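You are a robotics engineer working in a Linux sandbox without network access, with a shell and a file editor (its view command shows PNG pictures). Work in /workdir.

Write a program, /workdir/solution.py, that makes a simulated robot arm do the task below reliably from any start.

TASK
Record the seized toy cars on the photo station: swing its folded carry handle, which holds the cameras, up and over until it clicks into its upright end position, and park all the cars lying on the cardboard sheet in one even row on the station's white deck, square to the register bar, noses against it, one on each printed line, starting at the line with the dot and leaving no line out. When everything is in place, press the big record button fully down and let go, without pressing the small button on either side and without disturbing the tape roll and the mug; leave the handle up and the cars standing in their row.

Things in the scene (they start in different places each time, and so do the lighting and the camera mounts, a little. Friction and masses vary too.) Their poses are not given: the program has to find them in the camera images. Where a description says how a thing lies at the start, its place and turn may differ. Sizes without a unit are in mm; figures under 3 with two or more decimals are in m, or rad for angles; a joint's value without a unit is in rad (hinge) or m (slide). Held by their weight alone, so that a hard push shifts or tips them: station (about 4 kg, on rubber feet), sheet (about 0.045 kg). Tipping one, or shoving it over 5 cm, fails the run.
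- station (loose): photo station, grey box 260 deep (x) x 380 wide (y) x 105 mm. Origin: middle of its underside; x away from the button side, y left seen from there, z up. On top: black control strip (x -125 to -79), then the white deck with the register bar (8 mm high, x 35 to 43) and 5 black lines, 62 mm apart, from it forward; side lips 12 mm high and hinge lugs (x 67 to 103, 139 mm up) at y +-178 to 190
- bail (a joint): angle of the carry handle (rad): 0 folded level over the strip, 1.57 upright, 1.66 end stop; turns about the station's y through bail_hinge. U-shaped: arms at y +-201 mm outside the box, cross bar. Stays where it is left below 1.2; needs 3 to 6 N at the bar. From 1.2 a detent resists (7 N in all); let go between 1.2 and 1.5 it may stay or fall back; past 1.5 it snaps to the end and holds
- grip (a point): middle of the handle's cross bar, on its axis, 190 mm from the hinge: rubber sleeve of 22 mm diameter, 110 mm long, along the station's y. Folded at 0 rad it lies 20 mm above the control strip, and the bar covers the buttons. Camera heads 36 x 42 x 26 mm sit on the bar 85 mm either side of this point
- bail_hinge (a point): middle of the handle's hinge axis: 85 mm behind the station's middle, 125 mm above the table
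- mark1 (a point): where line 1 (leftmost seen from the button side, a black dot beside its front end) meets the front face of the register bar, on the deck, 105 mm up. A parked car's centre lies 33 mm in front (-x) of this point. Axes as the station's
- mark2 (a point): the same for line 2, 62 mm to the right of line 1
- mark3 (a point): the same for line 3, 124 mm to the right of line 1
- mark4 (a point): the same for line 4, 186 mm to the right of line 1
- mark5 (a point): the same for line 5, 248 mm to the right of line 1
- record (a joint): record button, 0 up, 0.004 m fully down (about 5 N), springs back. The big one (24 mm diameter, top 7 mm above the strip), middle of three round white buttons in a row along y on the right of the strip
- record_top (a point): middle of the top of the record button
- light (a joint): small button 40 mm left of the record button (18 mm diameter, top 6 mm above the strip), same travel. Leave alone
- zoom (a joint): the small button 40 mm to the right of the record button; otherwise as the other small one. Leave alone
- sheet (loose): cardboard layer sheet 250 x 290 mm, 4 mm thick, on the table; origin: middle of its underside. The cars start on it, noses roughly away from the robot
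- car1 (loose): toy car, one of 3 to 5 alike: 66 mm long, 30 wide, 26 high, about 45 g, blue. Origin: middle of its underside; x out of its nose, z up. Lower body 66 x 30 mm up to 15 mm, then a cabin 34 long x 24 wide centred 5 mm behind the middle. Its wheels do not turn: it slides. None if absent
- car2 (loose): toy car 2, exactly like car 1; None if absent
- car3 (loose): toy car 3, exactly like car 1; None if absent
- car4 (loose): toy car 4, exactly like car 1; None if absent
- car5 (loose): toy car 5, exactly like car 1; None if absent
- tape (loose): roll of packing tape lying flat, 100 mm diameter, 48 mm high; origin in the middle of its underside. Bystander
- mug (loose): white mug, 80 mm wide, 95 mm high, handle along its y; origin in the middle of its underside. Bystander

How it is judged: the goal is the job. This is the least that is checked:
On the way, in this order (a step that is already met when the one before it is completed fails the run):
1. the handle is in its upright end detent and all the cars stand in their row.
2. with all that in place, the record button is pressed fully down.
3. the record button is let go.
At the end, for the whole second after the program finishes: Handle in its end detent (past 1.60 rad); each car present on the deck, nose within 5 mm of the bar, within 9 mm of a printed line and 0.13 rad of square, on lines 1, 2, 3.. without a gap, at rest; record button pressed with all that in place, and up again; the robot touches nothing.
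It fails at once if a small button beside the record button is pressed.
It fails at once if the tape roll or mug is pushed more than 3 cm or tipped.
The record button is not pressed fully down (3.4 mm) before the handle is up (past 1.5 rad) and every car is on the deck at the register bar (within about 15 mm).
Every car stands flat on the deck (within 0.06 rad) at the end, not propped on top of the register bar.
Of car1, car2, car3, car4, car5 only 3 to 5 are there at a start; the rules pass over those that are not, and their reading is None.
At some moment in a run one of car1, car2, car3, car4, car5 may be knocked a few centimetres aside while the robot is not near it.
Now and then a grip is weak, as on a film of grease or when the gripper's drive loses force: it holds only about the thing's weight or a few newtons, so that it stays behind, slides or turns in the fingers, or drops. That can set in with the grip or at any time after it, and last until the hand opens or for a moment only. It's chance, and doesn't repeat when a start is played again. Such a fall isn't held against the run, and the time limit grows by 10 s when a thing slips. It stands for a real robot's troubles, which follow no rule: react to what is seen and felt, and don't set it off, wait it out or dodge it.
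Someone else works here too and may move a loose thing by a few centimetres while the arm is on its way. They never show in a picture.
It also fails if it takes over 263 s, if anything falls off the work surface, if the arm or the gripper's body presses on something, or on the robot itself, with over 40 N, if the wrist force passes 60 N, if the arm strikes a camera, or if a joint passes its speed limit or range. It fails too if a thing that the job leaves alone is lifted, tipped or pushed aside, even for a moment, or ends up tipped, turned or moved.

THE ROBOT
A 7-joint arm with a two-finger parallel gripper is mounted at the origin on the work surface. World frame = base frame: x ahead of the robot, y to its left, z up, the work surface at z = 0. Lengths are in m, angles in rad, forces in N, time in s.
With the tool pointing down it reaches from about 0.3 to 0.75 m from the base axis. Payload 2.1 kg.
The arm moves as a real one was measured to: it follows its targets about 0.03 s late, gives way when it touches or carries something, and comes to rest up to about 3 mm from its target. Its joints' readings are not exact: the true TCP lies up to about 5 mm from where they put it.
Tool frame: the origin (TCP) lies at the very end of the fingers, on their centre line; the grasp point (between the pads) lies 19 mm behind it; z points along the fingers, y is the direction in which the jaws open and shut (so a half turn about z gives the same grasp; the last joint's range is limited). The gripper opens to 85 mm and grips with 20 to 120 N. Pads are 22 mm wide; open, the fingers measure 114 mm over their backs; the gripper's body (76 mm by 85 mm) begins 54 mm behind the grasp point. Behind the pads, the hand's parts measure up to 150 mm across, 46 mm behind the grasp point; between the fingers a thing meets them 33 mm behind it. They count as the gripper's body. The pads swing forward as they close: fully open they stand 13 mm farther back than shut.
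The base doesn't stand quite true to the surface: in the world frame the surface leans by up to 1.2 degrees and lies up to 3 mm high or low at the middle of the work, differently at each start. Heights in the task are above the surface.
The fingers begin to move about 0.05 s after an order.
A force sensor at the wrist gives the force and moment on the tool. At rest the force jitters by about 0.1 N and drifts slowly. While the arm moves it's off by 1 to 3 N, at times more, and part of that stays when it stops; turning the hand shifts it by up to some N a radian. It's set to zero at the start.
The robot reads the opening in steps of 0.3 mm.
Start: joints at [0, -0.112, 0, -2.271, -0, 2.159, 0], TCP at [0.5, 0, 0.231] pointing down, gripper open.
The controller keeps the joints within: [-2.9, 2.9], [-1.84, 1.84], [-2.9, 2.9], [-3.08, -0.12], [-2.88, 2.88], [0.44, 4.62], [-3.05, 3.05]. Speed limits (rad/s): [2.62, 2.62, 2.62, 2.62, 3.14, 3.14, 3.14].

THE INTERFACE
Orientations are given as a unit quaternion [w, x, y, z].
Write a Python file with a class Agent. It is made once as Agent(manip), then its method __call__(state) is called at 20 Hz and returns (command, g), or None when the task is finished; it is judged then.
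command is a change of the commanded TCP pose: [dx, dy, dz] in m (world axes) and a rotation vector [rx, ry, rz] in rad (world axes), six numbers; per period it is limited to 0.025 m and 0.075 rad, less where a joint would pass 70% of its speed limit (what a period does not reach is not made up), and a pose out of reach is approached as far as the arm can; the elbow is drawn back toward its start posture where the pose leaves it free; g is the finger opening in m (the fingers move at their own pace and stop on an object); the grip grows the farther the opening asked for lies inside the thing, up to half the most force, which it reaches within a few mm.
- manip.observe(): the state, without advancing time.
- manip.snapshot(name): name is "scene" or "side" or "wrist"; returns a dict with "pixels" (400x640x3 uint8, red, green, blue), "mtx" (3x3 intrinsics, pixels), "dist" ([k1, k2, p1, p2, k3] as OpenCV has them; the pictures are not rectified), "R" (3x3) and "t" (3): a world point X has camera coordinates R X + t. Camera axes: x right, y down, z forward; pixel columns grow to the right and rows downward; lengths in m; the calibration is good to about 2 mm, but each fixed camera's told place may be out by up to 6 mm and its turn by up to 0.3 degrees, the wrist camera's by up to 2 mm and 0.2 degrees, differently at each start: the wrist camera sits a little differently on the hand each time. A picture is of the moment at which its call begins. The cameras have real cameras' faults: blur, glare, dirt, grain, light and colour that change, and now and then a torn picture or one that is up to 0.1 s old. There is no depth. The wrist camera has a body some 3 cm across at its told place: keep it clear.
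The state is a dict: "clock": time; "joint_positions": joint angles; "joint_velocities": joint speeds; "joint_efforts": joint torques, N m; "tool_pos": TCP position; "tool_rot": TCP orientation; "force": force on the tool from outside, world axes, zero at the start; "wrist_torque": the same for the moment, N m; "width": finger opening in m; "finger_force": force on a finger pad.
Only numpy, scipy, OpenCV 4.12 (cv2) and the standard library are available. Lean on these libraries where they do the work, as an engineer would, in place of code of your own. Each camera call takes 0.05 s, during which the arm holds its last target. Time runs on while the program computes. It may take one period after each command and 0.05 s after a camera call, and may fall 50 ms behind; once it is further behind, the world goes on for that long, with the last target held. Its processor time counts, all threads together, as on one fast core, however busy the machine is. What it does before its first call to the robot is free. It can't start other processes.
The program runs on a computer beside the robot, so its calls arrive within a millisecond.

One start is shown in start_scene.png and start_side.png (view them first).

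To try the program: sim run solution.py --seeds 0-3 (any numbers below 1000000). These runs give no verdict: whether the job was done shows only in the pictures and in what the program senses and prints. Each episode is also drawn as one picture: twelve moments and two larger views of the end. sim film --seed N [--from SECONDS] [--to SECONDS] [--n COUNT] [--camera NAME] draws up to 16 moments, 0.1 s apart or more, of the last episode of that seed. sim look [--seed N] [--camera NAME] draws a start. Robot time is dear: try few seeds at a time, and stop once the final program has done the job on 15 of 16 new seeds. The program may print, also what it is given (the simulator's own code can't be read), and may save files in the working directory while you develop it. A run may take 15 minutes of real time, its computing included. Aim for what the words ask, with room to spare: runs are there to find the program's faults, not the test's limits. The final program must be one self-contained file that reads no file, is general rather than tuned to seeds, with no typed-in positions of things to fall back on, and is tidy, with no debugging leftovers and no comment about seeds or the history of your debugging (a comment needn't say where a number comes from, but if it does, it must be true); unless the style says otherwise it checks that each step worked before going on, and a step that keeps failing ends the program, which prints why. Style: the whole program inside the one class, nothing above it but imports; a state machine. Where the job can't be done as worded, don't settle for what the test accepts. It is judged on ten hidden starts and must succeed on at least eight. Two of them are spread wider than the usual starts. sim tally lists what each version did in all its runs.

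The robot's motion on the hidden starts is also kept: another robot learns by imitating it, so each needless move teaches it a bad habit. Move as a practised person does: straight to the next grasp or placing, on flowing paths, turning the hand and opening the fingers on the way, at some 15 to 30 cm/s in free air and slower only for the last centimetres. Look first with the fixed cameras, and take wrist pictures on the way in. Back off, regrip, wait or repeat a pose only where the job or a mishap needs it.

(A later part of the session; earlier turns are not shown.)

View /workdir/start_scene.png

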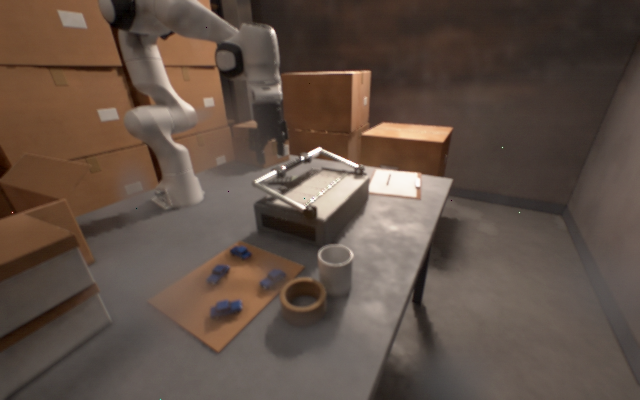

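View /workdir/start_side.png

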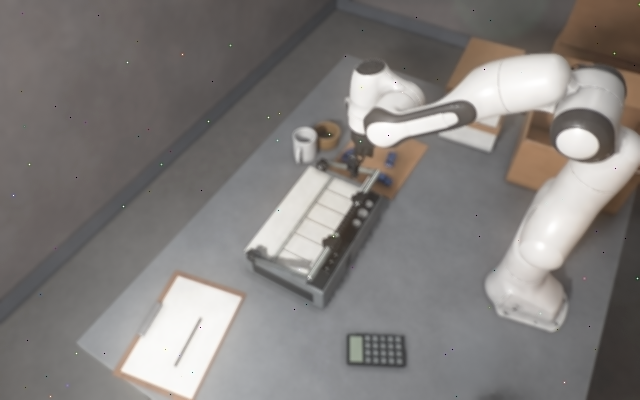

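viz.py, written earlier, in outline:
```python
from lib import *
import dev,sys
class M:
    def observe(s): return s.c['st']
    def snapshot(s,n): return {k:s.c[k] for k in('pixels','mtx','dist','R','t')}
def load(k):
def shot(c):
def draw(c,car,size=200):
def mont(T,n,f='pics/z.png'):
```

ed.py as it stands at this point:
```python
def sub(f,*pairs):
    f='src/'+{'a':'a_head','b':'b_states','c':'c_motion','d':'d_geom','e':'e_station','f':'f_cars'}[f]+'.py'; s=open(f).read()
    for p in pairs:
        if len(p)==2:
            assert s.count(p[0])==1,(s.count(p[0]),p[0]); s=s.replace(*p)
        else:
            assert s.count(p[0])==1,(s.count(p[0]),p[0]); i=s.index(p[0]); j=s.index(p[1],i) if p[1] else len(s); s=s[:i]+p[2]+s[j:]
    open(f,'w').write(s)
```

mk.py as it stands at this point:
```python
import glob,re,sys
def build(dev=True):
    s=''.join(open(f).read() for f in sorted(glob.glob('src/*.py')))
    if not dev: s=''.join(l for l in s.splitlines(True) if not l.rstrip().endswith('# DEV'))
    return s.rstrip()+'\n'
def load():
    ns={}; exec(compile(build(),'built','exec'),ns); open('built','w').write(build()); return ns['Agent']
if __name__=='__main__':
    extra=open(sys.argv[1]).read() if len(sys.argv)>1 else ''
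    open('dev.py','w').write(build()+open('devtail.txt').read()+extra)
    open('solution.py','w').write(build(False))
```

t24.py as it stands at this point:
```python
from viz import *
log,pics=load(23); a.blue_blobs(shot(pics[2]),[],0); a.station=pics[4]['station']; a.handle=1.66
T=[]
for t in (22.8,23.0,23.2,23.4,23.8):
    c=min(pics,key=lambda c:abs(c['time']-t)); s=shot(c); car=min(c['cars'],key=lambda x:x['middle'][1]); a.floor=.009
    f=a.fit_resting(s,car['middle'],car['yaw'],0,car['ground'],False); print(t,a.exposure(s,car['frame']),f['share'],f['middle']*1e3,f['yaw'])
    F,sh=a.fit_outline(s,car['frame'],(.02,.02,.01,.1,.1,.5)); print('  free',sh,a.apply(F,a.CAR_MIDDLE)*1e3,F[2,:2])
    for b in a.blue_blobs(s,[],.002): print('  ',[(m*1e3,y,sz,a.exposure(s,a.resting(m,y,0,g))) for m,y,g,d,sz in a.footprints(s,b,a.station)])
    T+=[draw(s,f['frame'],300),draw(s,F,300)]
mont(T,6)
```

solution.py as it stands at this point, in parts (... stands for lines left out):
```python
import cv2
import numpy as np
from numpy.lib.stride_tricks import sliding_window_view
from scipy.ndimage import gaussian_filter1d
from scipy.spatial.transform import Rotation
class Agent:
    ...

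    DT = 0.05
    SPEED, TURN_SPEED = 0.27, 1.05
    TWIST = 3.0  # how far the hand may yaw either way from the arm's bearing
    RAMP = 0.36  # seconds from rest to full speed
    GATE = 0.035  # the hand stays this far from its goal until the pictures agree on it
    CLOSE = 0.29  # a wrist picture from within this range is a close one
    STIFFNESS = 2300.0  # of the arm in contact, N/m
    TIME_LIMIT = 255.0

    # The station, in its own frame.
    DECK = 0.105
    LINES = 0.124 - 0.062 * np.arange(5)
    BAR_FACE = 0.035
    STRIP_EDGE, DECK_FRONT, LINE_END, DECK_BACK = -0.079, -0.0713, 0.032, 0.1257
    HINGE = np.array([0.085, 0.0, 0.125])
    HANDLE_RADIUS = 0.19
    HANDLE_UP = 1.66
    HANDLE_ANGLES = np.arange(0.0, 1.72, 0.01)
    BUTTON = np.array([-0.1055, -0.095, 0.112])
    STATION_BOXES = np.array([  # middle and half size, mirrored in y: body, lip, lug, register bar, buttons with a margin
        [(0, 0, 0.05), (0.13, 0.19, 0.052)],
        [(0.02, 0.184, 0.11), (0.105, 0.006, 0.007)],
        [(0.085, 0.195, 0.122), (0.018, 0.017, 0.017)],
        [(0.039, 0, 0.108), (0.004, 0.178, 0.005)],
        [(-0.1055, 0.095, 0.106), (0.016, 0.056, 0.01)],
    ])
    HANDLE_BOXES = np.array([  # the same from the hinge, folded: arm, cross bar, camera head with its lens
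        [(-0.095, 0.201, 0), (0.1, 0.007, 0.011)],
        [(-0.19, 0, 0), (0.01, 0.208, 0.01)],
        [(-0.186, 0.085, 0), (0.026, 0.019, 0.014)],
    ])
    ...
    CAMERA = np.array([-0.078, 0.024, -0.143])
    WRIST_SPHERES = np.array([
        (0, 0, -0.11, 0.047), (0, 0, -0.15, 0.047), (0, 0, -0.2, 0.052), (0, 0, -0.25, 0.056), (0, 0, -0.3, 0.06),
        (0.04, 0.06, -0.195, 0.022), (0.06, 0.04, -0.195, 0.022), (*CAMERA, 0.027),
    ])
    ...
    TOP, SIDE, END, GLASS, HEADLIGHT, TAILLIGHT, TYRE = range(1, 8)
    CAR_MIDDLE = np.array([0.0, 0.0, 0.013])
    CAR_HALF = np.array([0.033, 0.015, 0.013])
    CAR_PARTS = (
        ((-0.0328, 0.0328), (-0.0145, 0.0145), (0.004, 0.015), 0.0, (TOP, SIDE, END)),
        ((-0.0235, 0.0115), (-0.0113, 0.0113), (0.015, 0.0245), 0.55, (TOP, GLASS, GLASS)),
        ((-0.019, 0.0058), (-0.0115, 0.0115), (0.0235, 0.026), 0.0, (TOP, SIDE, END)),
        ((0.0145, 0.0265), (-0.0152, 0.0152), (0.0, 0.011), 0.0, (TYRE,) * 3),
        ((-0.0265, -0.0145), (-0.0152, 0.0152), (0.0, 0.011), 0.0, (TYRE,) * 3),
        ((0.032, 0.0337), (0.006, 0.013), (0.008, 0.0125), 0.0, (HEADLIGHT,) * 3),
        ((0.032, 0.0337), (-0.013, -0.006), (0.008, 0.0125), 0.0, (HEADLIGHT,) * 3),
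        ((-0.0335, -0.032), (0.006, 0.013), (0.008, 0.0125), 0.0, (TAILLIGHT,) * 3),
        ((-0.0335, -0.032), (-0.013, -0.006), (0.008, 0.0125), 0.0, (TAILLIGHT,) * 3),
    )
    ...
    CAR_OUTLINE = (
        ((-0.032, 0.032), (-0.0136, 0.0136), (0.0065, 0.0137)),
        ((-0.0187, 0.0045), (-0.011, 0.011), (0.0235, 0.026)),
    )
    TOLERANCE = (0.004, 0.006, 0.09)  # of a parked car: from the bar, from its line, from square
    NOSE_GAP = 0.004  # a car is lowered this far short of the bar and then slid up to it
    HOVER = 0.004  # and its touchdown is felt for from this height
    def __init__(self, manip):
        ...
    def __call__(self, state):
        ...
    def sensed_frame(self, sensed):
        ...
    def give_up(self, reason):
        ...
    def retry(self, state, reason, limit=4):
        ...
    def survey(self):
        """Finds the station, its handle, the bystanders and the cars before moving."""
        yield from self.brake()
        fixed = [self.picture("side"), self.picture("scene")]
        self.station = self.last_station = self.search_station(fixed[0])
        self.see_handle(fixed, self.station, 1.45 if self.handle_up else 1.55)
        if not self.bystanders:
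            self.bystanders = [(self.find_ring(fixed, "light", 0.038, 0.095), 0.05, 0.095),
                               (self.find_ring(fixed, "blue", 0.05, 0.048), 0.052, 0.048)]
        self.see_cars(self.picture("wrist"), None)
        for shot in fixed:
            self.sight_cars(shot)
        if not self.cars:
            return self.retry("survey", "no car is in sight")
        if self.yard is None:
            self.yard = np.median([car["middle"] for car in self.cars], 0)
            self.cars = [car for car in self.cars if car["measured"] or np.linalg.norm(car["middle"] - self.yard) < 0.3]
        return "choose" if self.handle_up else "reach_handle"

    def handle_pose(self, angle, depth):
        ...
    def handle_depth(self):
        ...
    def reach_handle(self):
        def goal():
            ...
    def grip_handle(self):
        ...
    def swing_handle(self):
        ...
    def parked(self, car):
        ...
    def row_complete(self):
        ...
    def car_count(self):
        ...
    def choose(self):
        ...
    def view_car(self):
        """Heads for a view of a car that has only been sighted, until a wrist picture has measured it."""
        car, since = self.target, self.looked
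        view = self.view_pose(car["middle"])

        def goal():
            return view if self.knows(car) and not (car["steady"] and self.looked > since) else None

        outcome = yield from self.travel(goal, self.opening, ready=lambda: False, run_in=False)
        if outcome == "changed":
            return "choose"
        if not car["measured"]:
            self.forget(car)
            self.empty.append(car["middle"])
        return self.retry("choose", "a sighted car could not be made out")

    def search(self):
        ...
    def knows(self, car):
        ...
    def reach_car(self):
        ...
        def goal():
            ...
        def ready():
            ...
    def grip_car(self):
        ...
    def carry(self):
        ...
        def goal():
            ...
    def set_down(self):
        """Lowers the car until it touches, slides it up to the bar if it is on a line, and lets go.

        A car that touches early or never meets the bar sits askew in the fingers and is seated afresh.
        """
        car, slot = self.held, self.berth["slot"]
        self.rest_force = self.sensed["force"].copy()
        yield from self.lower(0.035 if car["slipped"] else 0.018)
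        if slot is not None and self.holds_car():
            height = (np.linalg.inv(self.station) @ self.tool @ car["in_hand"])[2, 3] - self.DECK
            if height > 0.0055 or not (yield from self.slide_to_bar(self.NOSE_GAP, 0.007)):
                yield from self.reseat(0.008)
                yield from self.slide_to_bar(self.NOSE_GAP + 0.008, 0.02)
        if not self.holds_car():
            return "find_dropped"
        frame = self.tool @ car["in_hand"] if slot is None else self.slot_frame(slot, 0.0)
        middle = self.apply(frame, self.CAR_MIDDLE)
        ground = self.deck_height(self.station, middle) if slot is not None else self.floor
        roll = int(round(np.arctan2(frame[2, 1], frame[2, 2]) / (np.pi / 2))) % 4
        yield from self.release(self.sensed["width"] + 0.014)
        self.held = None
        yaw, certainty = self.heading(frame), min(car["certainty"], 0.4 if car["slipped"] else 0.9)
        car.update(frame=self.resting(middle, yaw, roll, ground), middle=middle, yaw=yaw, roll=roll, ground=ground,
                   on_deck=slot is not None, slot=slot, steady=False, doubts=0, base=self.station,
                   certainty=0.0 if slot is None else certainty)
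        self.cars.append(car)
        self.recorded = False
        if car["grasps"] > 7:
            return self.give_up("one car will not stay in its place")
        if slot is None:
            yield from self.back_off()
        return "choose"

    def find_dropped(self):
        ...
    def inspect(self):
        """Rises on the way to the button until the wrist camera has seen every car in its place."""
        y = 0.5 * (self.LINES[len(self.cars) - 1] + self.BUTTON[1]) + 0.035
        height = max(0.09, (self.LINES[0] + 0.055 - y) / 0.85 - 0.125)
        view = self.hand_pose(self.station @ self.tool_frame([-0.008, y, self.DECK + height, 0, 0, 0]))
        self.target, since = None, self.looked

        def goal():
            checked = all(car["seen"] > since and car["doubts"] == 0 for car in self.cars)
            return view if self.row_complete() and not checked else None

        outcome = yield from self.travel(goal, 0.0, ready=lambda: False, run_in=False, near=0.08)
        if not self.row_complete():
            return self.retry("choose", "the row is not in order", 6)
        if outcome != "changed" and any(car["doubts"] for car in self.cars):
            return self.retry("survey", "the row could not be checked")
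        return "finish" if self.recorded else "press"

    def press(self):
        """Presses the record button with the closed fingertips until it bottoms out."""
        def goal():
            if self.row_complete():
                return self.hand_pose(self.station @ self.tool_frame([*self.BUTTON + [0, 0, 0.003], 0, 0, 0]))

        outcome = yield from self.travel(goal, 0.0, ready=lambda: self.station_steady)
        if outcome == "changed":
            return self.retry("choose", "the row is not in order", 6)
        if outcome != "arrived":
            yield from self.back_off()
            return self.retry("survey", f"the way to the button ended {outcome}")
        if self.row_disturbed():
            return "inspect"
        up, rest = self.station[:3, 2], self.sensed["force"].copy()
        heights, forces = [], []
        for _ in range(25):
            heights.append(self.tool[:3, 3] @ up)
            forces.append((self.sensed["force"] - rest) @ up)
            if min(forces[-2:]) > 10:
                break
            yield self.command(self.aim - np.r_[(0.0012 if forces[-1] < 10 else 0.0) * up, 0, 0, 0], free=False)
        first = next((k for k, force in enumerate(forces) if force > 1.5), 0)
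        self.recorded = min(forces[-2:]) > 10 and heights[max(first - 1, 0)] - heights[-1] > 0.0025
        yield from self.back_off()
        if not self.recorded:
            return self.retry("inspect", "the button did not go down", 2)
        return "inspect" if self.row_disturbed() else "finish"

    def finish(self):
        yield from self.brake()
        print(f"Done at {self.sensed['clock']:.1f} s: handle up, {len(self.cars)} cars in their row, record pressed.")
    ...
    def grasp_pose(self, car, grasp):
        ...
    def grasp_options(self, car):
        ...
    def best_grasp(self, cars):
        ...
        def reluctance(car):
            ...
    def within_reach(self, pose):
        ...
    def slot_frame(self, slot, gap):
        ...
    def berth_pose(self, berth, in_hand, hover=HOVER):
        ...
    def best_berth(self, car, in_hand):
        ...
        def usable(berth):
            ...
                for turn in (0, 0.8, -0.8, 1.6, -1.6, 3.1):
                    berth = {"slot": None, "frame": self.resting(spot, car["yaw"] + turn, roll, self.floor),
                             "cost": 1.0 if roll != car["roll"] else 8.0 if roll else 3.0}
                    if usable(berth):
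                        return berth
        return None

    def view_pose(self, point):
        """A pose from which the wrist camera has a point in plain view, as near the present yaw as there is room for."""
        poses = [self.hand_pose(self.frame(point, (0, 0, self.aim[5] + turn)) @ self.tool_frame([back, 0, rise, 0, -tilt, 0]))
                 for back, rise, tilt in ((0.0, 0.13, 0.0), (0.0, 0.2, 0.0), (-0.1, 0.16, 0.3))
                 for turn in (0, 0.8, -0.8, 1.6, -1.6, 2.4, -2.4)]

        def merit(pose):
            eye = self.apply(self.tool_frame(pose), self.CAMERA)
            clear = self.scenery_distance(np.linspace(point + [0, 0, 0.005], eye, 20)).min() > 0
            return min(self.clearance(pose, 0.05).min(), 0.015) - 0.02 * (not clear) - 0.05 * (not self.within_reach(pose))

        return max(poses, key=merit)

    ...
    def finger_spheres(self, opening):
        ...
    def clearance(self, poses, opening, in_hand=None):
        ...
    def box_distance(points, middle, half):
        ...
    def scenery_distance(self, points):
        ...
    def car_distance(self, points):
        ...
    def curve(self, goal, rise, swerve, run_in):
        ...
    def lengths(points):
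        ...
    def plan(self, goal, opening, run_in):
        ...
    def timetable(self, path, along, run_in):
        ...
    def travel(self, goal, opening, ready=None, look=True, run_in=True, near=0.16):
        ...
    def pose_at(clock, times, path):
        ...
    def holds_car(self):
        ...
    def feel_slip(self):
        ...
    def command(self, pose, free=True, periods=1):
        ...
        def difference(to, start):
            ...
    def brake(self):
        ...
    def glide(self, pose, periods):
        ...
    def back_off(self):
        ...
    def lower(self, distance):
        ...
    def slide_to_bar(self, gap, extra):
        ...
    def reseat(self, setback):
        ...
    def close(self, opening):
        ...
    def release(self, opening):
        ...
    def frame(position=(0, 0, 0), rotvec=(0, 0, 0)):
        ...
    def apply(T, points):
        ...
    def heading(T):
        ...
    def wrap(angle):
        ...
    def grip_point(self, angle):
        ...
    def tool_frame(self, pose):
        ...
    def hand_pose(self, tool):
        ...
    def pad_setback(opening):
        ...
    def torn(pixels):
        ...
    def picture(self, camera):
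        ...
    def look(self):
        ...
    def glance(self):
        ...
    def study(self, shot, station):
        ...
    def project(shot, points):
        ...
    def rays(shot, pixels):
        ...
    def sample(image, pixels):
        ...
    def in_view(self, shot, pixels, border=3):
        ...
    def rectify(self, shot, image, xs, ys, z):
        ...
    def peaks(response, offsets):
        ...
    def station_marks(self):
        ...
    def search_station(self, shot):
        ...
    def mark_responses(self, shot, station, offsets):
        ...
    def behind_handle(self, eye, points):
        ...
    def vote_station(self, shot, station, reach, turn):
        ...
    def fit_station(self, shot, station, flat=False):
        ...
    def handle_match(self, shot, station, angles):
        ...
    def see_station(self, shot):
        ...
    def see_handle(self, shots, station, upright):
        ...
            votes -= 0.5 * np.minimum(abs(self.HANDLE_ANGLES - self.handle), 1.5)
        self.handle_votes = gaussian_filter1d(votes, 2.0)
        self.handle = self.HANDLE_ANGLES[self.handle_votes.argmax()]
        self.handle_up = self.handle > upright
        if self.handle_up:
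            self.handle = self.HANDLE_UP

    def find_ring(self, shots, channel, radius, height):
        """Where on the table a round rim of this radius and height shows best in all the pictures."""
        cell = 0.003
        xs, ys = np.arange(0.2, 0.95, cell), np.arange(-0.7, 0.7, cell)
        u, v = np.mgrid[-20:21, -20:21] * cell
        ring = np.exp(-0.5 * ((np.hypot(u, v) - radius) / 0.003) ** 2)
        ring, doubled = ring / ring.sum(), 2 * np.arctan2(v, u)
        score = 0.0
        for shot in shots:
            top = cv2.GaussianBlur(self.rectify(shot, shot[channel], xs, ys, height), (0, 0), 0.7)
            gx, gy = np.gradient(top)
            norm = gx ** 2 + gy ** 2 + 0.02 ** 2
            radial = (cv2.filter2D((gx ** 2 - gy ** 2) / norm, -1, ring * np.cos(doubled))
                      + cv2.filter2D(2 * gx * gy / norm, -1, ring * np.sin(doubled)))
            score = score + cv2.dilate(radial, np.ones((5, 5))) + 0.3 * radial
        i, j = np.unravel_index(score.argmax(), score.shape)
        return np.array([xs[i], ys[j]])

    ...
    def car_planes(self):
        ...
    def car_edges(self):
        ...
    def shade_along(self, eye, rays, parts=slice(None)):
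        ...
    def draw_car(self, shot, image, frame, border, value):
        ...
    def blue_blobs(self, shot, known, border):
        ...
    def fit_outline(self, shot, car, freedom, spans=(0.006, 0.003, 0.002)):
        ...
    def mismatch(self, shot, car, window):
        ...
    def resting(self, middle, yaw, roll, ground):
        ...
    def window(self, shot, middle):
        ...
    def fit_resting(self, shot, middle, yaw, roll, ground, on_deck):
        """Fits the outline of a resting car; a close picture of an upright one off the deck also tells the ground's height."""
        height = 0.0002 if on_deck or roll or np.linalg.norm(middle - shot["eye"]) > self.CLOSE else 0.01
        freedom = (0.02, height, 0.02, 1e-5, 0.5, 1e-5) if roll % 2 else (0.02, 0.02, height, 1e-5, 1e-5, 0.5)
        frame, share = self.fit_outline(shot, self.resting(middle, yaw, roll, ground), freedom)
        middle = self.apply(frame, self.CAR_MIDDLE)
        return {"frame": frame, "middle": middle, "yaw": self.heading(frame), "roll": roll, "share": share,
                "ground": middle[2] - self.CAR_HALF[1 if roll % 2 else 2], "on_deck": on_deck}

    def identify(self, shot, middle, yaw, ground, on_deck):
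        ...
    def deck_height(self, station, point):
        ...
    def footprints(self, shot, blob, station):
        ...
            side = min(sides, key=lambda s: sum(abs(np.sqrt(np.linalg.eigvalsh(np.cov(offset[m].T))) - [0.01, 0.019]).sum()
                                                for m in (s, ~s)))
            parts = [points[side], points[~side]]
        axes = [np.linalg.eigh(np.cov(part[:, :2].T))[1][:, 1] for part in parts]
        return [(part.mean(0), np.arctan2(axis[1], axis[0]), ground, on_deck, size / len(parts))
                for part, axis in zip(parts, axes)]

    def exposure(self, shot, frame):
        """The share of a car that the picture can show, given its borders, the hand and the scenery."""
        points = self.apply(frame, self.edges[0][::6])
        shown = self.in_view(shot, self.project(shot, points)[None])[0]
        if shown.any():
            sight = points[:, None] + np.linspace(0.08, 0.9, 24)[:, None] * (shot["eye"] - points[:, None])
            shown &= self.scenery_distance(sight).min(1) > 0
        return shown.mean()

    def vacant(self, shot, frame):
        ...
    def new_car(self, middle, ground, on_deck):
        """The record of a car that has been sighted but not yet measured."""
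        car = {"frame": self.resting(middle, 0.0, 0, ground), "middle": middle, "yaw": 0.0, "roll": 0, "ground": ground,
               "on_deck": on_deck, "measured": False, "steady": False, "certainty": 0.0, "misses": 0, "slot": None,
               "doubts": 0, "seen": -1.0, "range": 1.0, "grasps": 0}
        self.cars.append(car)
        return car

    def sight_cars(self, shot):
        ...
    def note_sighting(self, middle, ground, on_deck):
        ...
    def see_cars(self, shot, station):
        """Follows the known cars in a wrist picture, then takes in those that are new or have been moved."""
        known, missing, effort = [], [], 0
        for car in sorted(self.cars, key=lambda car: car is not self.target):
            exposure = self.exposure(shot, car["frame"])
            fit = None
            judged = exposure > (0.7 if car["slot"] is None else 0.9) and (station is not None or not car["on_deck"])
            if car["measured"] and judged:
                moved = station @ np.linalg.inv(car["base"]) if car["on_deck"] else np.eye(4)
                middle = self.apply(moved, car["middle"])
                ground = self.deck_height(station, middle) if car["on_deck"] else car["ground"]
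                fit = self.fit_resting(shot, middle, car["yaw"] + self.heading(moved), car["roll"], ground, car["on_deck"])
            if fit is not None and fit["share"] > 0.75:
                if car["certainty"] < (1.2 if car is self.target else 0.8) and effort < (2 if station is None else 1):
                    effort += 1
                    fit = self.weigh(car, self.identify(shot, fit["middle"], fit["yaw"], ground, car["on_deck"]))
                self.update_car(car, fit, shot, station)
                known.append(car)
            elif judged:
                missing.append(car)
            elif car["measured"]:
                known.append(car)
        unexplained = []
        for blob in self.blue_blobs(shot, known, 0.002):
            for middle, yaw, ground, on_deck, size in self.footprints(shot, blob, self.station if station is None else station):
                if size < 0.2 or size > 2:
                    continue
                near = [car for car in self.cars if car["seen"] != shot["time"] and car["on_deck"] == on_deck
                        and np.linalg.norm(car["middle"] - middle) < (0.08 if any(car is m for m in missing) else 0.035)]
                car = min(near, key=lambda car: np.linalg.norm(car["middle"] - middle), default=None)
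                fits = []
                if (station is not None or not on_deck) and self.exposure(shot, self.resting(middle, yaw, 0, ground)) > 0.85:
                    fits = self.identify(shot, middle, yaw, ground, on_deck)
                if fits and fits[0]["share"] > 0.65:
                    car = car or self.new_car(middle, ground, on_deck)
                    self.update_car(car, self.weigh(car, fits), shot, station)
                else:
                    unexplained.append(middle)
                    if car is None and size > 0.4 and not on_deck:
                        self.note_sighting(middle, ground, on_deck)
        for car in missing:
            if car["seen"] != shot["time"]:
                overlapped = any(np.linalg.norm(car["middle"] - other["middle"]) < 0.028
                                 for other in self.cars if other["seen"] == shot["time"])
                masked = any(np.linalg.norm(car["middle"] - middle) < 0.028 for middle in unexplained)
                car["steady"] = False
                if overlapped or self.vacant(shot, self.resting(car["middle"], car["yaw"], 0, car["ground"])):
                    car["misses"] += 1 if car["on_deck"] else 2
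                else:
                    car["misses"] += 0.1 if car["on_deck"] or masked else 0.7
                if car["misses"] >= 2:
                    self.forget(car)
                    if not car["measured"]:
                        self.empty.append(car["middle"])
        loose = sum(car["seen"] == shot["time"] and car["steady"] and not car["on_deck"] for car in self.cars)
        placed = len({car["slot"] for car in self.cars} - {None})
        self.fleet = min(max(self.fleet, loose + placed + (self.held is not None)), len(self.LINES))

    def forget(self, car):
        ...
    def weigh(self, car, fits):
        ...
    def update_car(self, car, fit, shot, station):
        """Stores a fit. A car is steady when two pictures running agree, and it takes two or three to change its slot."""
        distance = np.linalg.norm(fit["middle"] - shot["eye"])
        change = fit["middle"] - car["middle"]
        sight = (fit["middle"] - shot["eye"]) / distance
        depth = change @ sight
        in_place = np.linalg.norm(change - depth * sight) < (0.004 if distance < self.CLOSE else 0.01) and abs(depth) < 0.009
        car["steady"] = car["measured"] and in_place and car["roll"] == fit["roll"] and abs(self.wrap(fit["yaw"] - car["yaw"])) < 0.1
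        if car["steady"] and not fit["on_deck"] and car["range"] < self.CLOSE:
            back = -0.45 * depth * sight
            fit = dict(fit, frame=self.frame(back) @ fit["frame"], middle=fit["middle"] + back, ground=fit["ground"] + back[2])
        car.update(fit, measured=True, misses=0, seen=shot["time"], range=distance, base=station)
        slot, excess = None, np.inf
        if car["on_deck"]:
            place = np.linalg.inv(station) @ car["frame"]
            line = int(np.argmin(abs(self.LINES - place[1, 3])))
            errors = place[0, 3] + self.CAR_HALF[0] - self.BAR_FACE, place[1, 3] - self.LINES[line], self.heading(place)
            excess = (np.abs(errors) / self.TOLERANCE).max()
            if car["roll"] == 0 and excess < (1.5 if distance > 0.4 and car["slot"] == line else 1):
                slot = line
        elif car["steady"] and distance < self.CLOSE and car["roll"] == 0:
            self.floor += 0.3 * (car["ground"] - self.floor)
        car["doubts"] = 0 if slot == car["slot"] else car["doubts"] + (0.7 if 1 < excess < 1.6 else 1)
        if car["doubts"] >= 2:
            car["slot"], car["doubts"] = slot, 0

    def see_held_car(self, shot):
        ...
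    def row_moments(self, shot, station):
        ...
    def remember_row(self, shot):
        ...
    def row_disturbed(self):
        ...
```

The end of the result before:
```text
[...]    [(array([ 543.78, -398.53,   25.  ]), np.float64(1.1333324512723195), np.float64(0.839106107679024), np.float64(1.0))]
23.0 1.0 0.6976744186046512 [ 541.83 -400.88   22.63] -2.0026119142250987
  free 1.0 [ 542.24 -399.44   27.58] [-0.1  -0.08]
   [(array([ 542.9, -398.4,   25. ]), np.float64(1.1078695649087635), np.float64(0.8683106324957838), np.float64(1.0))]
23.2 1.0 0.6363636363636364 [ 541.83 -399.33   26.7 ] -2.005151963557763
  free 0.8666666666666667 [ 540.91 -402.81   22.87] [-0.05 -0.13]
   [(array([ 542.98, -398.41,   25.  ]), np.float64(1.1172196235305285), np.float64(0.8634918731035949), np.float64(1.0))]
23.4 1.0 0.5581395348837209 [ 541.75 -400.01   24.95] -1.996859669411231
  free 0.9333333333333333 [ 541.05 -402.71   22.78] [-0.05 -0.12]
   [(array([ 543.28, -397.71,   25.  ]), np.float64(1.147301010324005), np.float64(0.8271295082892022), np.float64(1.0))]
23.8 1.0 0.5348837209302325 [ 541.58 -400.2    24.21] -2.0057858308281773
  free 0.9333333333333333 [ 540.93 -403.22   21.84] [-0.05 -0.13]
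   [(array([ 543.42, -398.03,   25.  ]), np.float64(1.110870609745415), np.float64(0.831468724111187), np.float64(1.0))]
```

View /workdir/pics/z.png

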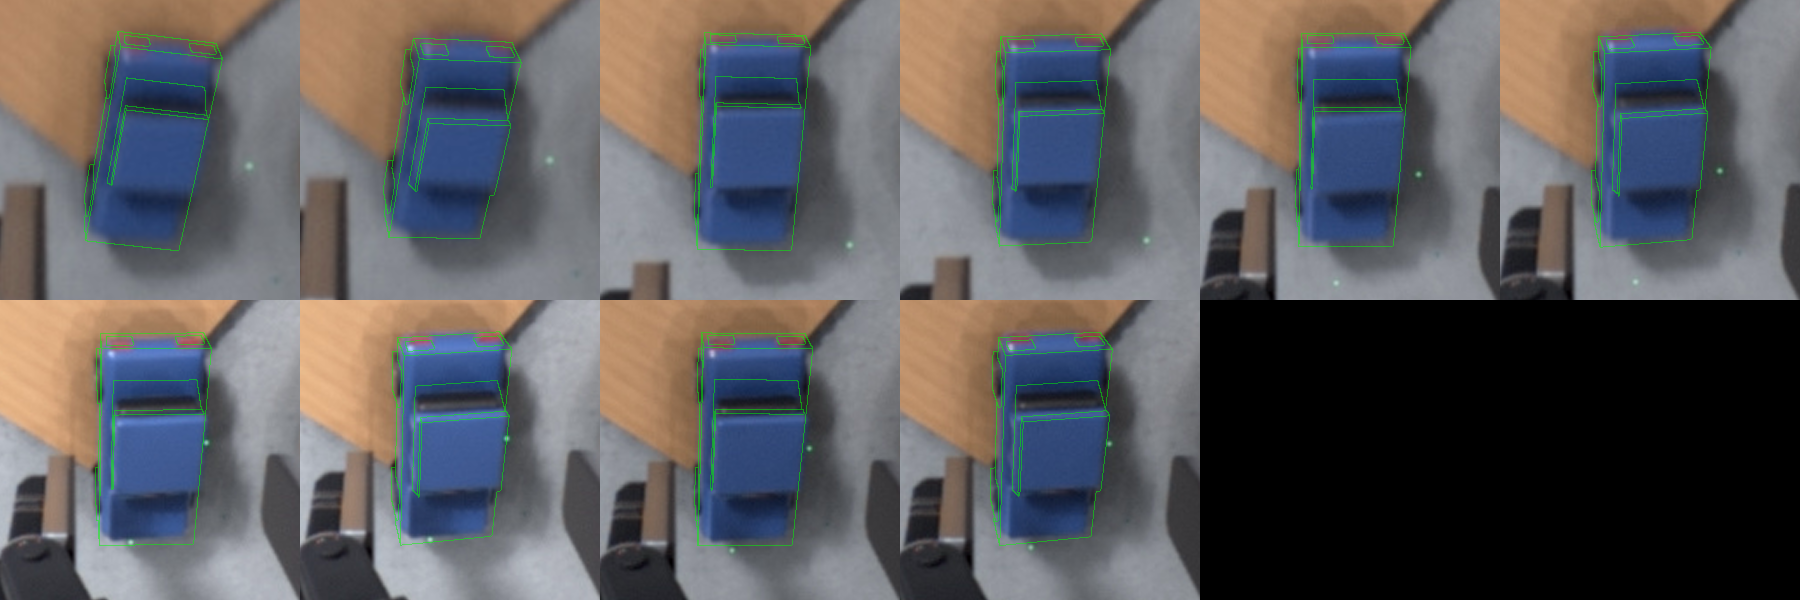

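```bash
cd /workdir && cat > t25.py <<'E'
from viz import *
import glob
def starts():
    for k in range(10):
        d=pickle.load(open(f'data/p0_{k}.pkl','rb')); yield k,d
d=pickle.load(open('data/p0_0.pkl','rb')); print(type(d), d.keys() if isinstance(d,dict) else [type(x) for x in d])
E
python3 t25.py; cat probe0.py
```

```text
<class 'dict'> dict_keys(['st', 'scene', 'side', 'wrist'])
import numpy as np, pickle, time, os
class Agent:
    def __init__(s, m):
        s.m=m
    def __call__(s, st):
        d={'st':st}
        for n in ('scene','side','wrist'):
            d[n]=[s.m.snapshot(n) for i in range(3)]
        k=len([f for f in os.listdir('data') if f.startswith('p0_')])
        pickle.dump(d,open(f'data/p0_{k}.pkl','wb'))
        np.set_printoptions(precision=4,suppress=True)
        if k==0: print(st)
        for n in ('scene','side','wrist'):
            c=d[n][0]; print(n,c['mtx'].ravel(),c['dist'],-c['R'].T@c['t'],c['R'].ravel())
        return None
```

```bash
cd /workdir && cat > t25.py <<'E'
from viz import *
def starts():
    for k in range(10):
        d=pickle.load(open(f'data/p0_{k}.pkl','rb')); yield f's{k}',[dict(d[n][0],name=n,st=d['st']) for n in('side','scene','wrist')]
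    for k in (17,18,21,22,23):
        p=load(k)[1]; yield f'r{k}',[[c for c in p[:5] if c['name']==n and c['state']=='survey'][-1] for n in('side','scene','wrist')]
cell=.003; xs, ys = np.arange(0.2, 0.95, cell), np.arange(-0.7, 0.7, cell); u, v = np.mgrid[-24:25, -24:25] * cell; R=np.hypot(u,v); A=np.arctan2(v,u)
def ring(r,w=.003): k=np.exp(-.5*((R-r)/w)**2); return k/k.sum()
def radial(top,r):
    gx,gy=np.gradient(top); n=gx**2+gy**2+.02**2; k=ring(r)
    return cv2.filter2D((gx**2-gy**2)/n,-1,k*np.cos(2*A))+cv2.filter2D(2*gx*gy/n,-1,k*np.sin(2*A))
def top(s,ch,h): return cv2.GaussianBlur(a.rectify(s,s[ch],xs,ys,h),(0,0),.7)
def comb(L): return sum(cv2.dilate(x,np.ones((5,5)))+.3*x for x in L)
def pk(sc):
    i,j=np.unravel_index(sc.argmax(),sc.shape); s2=sc.copy(); s2[max(i-20,0):i+20,max(j-20,0):j+20]=-9
    return np.array([xs[i],ys[j]]),f'({xs[i]:.2f},{ys[j]:.2f}) {sc.max():.2f}/{s2.max():.2f}'
T=[]
for name,P in starts():
    S=[shot(c) for c in P[:2]]
    old=comb([radial(top(s,'blue',.048),.05) for s in S])
    def tape(s):
        b=top(s,'blue',.048); l=top(s,'light',.048); grey=np.median(b); br=np.clip((grey-b)/.4,0,1)
        br=(br-.0)
        on=cv2.filter2D(br,-1,ring(.044,.002)); off=cv2.filter2D(br,-1,ring(.064,.004))
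        return (radial(b,.05)+radial(l,.039)+radial(l,.05)*.5+1.*(on-off))*on
    new=comb([np.maximum(tape(s),0) for s in S]); mug=comb([radial(top(s,'light',.095),.038) for s in S])
    print(name,'old',pk(old)[1],'new',pk(new)[1],'scene',pk(comb([tape(S[1])]))[1],'| mug',pk(mug)[1])
    im=P[1]['pixels'].copy()
    for (m,_),r,h in((pk(new),.05,.048),(pk(mug),.04,.095)):
        t=np.arange(0,6.3,.2)
        for q in a.project(S[1],np.c_[m[0]+r*np.cos(t),m[1]+r*np.sin(t),0*t+h]): cv2.circle(im,(int(q[0]),int(q[1])),1,(255,0,0))
    T.append(im[170:400,100:460])
mont(T,5)
E
python3 t25.py
```

View /workdir/pics/z.png

```text
s0 old (0.76,-0.32) 1.61/0.69 new (0.76,-0.32) 4.60/1.48 scene (0.76,-0.33) 3.55/1.08 | mug (0.74,-0.15) 1.88/1.18
s1 old (0.79,-0.39) 1.56/0.82 new (0.80,-0.40) 4.45/2.07 scene (0.80,-0.40) 3.25/1.45 | mug (0.74,-0.23) 1.65/1.36
s2 old (0.76,-0.30) 1.45/0.71 new (0.76,-0.31) 4.05/1.74 scene (0.76,-0.31) 3.32/1.23 | mug (0.71,-0.18) 1.87/1.12
s3 old (0.74,-0.32) 1.43/0.90 new (0.74,-0.32) 3.95/1.74 scene (0.73,-0.32) 3.48/1.47 | mug (0.76,-0.21) 1.83/1.13
s4 old (0.78,-0.35) 1.28/0.89 new (0.78,-0.35) 3.62/1.66 scene (0.78,-0.35) 2.96/1.66 | mug (0.78,-0.22) 1.77/1.30
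s5 old (0.73,-0.32) 0.87/0.78 new (0.73,-0.32) 2.79/1.77 scene (0.74,-0.32) 2.55/1.77 | mug (0.76,-0.20) 1.92/1.03
s6 old (0.87,-0.40) 1.49/0.80 new (0.87,-0.40) 3.75/1.55 scene (0.87,-0.40) 1.88/1.55 | mug (0.83,-0.21) 1.96/1.00
s7 old (0.72,-0.34) 1.27/0.75 new (0.72,-0.34) 3.66/1.73 scene (0.72,-0.34) 3.58/1.20 | mug (0.76,-0.19) 1.83/1.20
s8 old (0.73,-0.33) 1.14/0.76 new (0.73,-0.33) 3.36/1.42 scene (0.73,-0.33) 3.00/1.42 | mug (0.72,-0.16) 1.74/1.27
s9 old (0.86,-0.29) 1.64/0.96 new (0.87,-0.30) 4.20/2.29 scene (0.87,-0.31) 3.48/1.36 | mug (0.76,-0.17) 1.76/1.04
r17 old (0.76,-0.31) 1.59/1.04 new (0.77,-0.31) 4.10/1.84 scene (0.77,-0.32) 3.05/1.52 | mug (0.87,-0.24) 1.85/1.13
r18 old (0.75,-0.36) 1.30/0.80 new (0.75,-0.36) 3.80/1.72 scene (0.74,-0.36) 3.42/1.37 | mug (0.71,-0.19) 1.76/1.01
r21 old (0.76,-0.28) 1.81/0.76 new (0.76,-0.28) 5.18/2.45 scene (0.76,-0.28) 3.21/1.79 | mug (0.75,-0.15) 1.79/1.16
r22 old (0.76,-0.32) 1.86/0.77 new (0.76,-0.32) 5.27/1.95 scene (0.77,-0.32) 3.32/1.48 | mug (0.79,-0.14) 1.86/1.23
r23 old (0.66,-0.23) 0.85/0.82 new (0.63,-0.44) 2.89/1.55 scene (0.63,-0.44) 2.89/1.55 | mug (0.75,-0.15) 1.82/1.06
```

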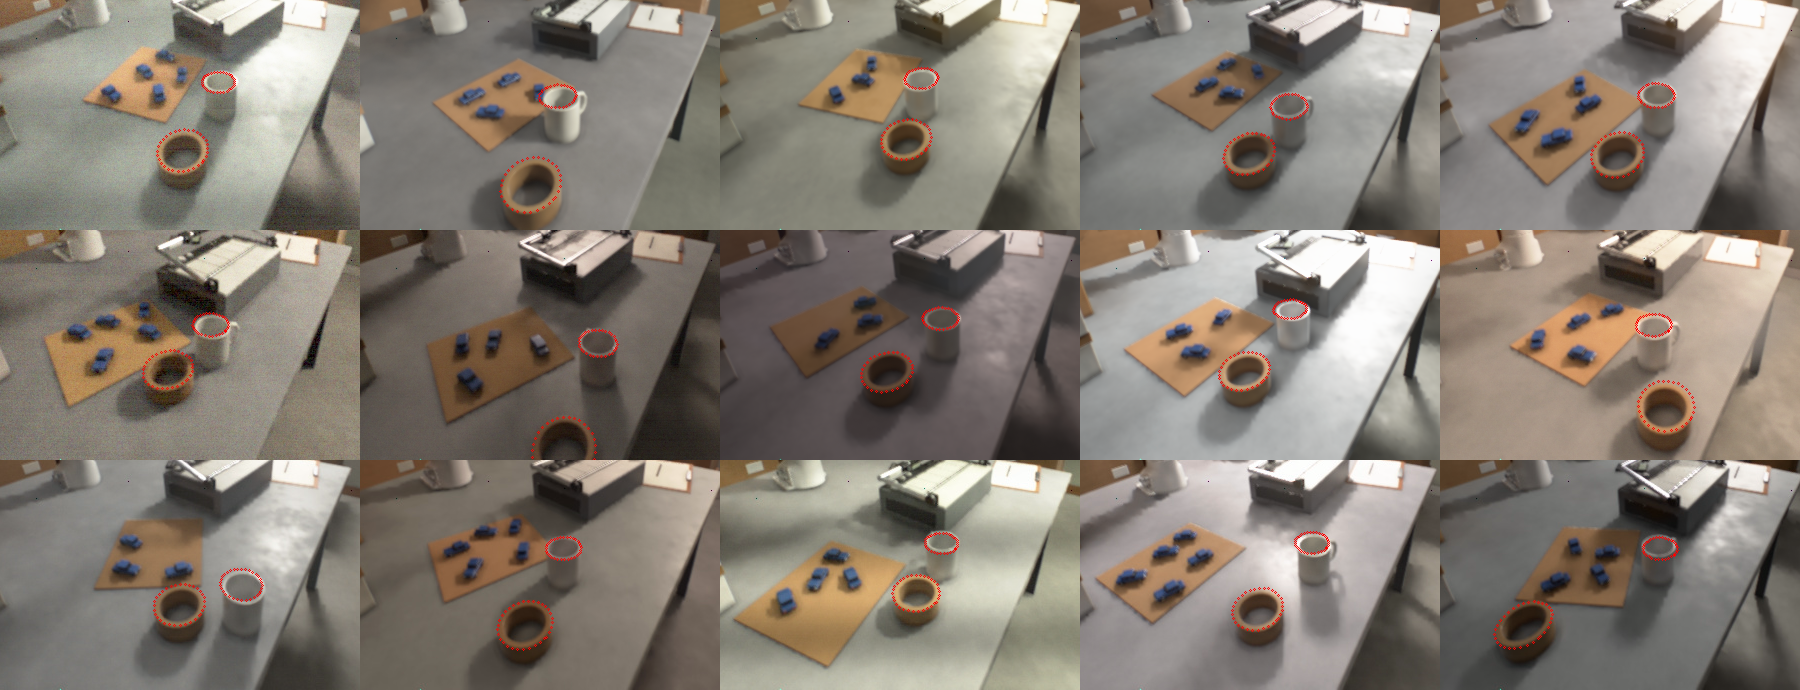

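```bash
cd /workdir && python3 - <<'E'
from ed import sub
sub('e',("    def find_ring(",None,'''    def find_bystanders(self, shots):
        """The white mug and the brown tape roll, as (middle, radius, height), from their round rims."""
        cell = 0.003
        xs, ys = np.arange(0.2, 0.95, cell), np.arange(-0.7, 0.7, cell)
        u, v = np.mgrid[-24:25, -24:25] * cell
        doubled = 2 * np.arctan2(v, u)

        def around(image, radius, width, pattern=1.0):
            ring = np.exp(-0.5 * ((np.hypot(u, v) - radius) / width) ** 2)
            return cv2.filter2D(image, -1, ring / ring.sum() * pattern)

        def roundness(image, radius):
            gx, gy = np.gradient(image)
            norm = gx ** 2 + gy ** 2 + 0.02 ** 2
            return (around((gx ** 2 - gy ** 2) / norm, radius, cell, np.cos(doubled))
                    + around(2 * gx * gy / norm, radius, cell, np.sin(doubled)))

        def mug(light, blue, tint):
            return roundness(light, 0.038) * (1 - around(abs(tint), 0.036, 0.002))

        def tape(light, blue, tint):
            rim, outside = around(np.maximum(tint, 0), 0.044, 0.002), around(np.maximum(tint, 0), 0.064, 0.004)
            return (roundness(blue, 0.05) + roundness(light, 0.039) + rim - outside) * rim

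        found = []
        for likeness, radius, height in ((mug, 0.05, 0.095), (tape, 0.052, 0.048)):
            score = 0.0
            for shot in shots:
                light, blue = (cv2.GaussianBlur(self.rectify(shot, shot[channel], xs, ys, height), (0, 0), 0.7)
                               for channel in ("light", "blue"))
                like = np.maximum(likeness(light, blue, np.clip((np.median(blue) - blue) / 0.4, -1, 1)), 0)
                score = score + cv2.dilate(like, np.ones((5, 5))) + 0.3 * like
            i, j = np.unravel_index(score.argmax(), score.shape)
            self.__dict__.setdefault('scores', []).append(score)  # DEV
            found.append((np.array([xs[i], ys[j]]), radius, height))
        return found
'''))
sub('b',('''        if not self.bystanders:''','''        self.see_cars(self.picture("wrist"), None)''','''        self.bystanders = self.bystanders or self.find_bystanders(fixed)
'''),
('''        if not car["measured"]:
            self.forget(car)''','''        car["views"] += 1
        if not car["measured"] and car["views"] > 1:
            self.forget(car)'''),
('''        view = self.view_pose(car["middle"])
''','''        view = self.view_pose(car["middle"], (1.2, -1.2, 2.0, -2.0) if car["views"] else self.VIEW_TURNS)
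'''),
('''        return "inspect" if self.row_disturbed() else "finish"

    def finish(self):
        yield from self.brake()
''','''        return "finish"

    def finish(self):
        """Lets the arm come to rest and takes a last look at the row."""
        yield from self.brake()
        for _ in range(3):
            yield self.command(self.aim)
        if self.row_disturbed():
            return self.retry("inspect", "the row has been disturbed")
'''),
('''        if self.row_disturbed():
            return "inspect"
''','''        if self.row_disturbed():
            return self.retry("inspect", "the row has been disturbed")
'''))
sub('c',("def view_pose(self, point):","def view_pose(self, point, turns=VIEW_TURNS):"),
('''((0.0, 0.13, 0.0), (0.0, 0.2, 0.0), (-0.1, 0.16, 0.3))
                 for turn in (0, 0.8, -0.8, 1.6, -1.6, 2.4, -2.4)]''','''((0.0, 0.13, 0.0), (0.0, 0.2, 0.0), (-0.1, 0.16, 0.3)) for turn in turns]'''))
sub('a',("    STIFFNESS =","    VIEW_TURNS = (0, 0.8, -0.8, 1.6, -1.6, 2.4, -2.4)  # yaws to try, from the present one, for a clear view\n    STIFFNESS ="))
sub('f',('"grasps": 0}','"grasps": 0, "views": 0}'),
('''        middle = self.apply(frame, self.CAR_MIDDLE)
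        return {"frame": frame, "middle": middle, "yaw": self.heading(frame), "roll": roll, "share": share,
                "ground": middle[2] - self.CAR_HALF[1 if roll % 2 else 2], "on_deck": on_deck}
''','''        pitch = 0.0
        if roll == 0 and 0.4 < share < 0.75:  # it may be propped on an edge
            tilted, tilted_share = self.fit_outline(shot, frame, (0.02, 0.02, max(height, 0.003), 0.1, 0.1, 0.5), (0.003, 0.002))
            if tilted_share > max(share + 0.15, 0.8):
                frame, share, pitch = tilted, tilted_share, tilted[2, 0]
        middle, yaw = self.apply(frame, self.CAR_MIDDLE), self.heading(frame)
        ground = middle[2] - self.CAR_HALF[1 if roll % 2 else 2]
        return {"frame": self.resting(middle, yaw, roll, ground), "middle": middle, "yaw": yaw, "roll": roll, "pitch": pitch,
                "share": share, "ground": ground, "on_deck": on_deck}
'''),
('''            if car["roll"] == 0 and excess <''','''            if car["roll"] == 0 and car["pitch"] < 0.1 and excess <'''),
('''    def exposure(self, shot, frame):
        """The share of a car that the picture can show, given its borders, the hand and the scenery."""''','''    def exposure(self, shot, frame, scenery=True):
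        """The share of a car that the picture can show, given its borders, the hand and, if asked, the scenery."""'''),
("        if shown.any():","        if scenery and shown.any():"),
('''                if (station is not None or not on_deck) and self.exposure(shot, self.resting(middle, yaw, 0, ground)) > 0.85:
''','''                whole = self.exposure(shot, self.resting(middle, yaw, 0, ground), scenery=on_deck or size < 0.75) > 0.85
                if whole and (station is not None or not on_deck):
'''))
E
python3 mk.py; cat > t26.py <<'E'
exec(open('t25.py').read().split("T=[]")[0])
for name,P in starts():
    S=[shot(c) for c in P[:2]]; a.scores=[]; t=time.time(); a.find_bystanders(S); t=time.time()-t; a.find_bystanders(S[1:]); print(name,[pk(x)[1] for x in a.scores],round(t,2))
E
python3 t26.py; python3 t24.py | grep -v '^  '; cat > t27.py <<'E'
from viz import *
n=0
for k in (6,7,9,13,14,16,21,22):
    log,pics=load(k)
    for c in pics:
        if c.get('station') is None: continue
        s=None
        for car in c['cars']:
            if car['slot'] is None: continue
            s=s or shot(c); a.station=c['station']; a.handle=1.66
            if c.get('held'): a.draw_car(s,s['hand'],s['tool']@c['held']['in_hand'],.007,1.)
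            if a.exposure(s,car['frame'])>.9:
                f=a.fit_resting(s,car['middle'],car['yaw'],0,car['ground'],True); n+=1
                if f['pitch']: print(k,round(c['time'],1),car['slot'],round(f['pitch'],2),round(f['share'],2),(f['middle']-car['middle'])*1e3)
print(n)
E
python3 t27.py
```

```text
s0 ['(0.74,-0.15) 1.66/0.71', '(0.76,-0.32) 4.11/1.44', '(0.73,-0.14) 0.83/0.57', '(0.76,-0.33) 3.11/1.00'] 0.68
s1 ['(0.74,-0.23) 1.26/0.87', '(0.80,-0.40) 4.10/1.83', '(0.74,-0.23) 0.74/0.50', '(0.80,-0.40) 2.99/1.32'] 0.79
s2 ['(0.72,-0.18) 1.65/0.82', '(0.76,-0.31) 3.72/1.56', '(0.71,-0.18) 0.80/0.54', '(0.76,-0.31) 3.04/1.09'] 0.82
s3 ['(0.76,-0.21) 1.67/0.72', '(0.74,-0.32) 3.53/1.63', '(0.75,-0.21) 0.83/0.55', '(0.73,-0.32) 3.09/1.33'] 0.85
s4 ['(0.78,-0.22) 1.40/0.77', '(0.78,-0.35) 3.30/1.43', '(0.77,-0.21) 0.72/0.48', '(0.78,-0.35) 2.69/1.43'] 0.79
s5 ['(0.76,-0.20) 1.75/0.76', '(0.73,-0.32) 2.41/1.53', '(0.76,-0.20) 0.96/0.52', '(0.74,-0.32) 2.22/1.49'] 0.73
s6 ['(0.83,-0.21) 1.81/0.93', '(0.87,-0.40) 3.43/1.30', '(0.82,-0.21) 0.87/0.61', '(0.87,-0.40) 1.73/1.30'] 0.77
s7 ['(0.76,-0.19) 1.66/0.84', '(0.72,-0.34) 3.29/1.61', '(0.76,-0.19) 0.88/0.61', '(0.72,-0.34) 3.22/1.11'] 0.73
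s8 ['(0.72,-0.16) 1.64/0.87', '(0.73,-0.33) 3.04/1.27', '(0.72,-0.15) 1.00/0.55', '(0.73,-0.33) 2.67/1.27'] 0.73
s9 ['(0.76,-0.17) 1.55/0.86', '(0.87,-0.30) 3.81/1.99', '(0.76,-0.18) 0.81/0.55', '(0.87,-0.31) 3.19/1.15'] 0.7
r17 ['(0.87,-0.24) 1.75/0.92', '(0.77,-0.31) 3.70/1.61', '(0.87,-0.25) 0.89/0.61', '(0.77,-0.32) 2.74/1.35'] 0.68
r18 ['(0.72,-0.19) 1.63/0.90', '(0.75,-0.36) 3.48/1.51', '(0.70,-0.18) 0.79/0.54', '(0.75,-0.36) 3.15/1.23'] 0.64
r21 ['(0.75,-0.15) 1.64/0.91', '(0.76,-0.28) 4.62/2.21', '(0.74,-0.14) 0.93/0.54', '(0.76,-0.28) 2.91/1.56'] 0.65
r22 ['(0.79,-0.14) 1.67/0.93', '(0.76,-0.32) 4.78/1.75', '(0.79,-0.14) 0.78/0.60', '(0.77,-0.32) 2.97/1.36'] 0.66
r23 ['(0.75,-0.15) 1.69/0.80', '(0.63,-0.44) 2.59/1.39', '(0.73,-0.14) 0.98/0.53', '(0.63,-0.44) 2.59/1.32'] 0.67
22.8 1.0 0.9666666666666667 [ 542.51 -401.78   22.59] -1.9950983884087625
23.0 1.0 1.0 [ 542.2  -399.52   27.67] -1.9834077888481194
23.2 1.0 0.8378378378378378 [ 541.25 -401.29   26.82] -1.9906119377375306
23.4 1.0 0.9 [ 540.51 -403.88   22.76] -1.9939606690182443
23.8 1.0 0.9333333333333333 [ 540.6  -403.65   22.04] -1.9985415590209035
7 37.9 3 0.06 0.89 [ 2.22  1.71 -4.97]
13 15.1 0 0.03 0.92 [ 1.22  1.01 -3.42]
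278
```

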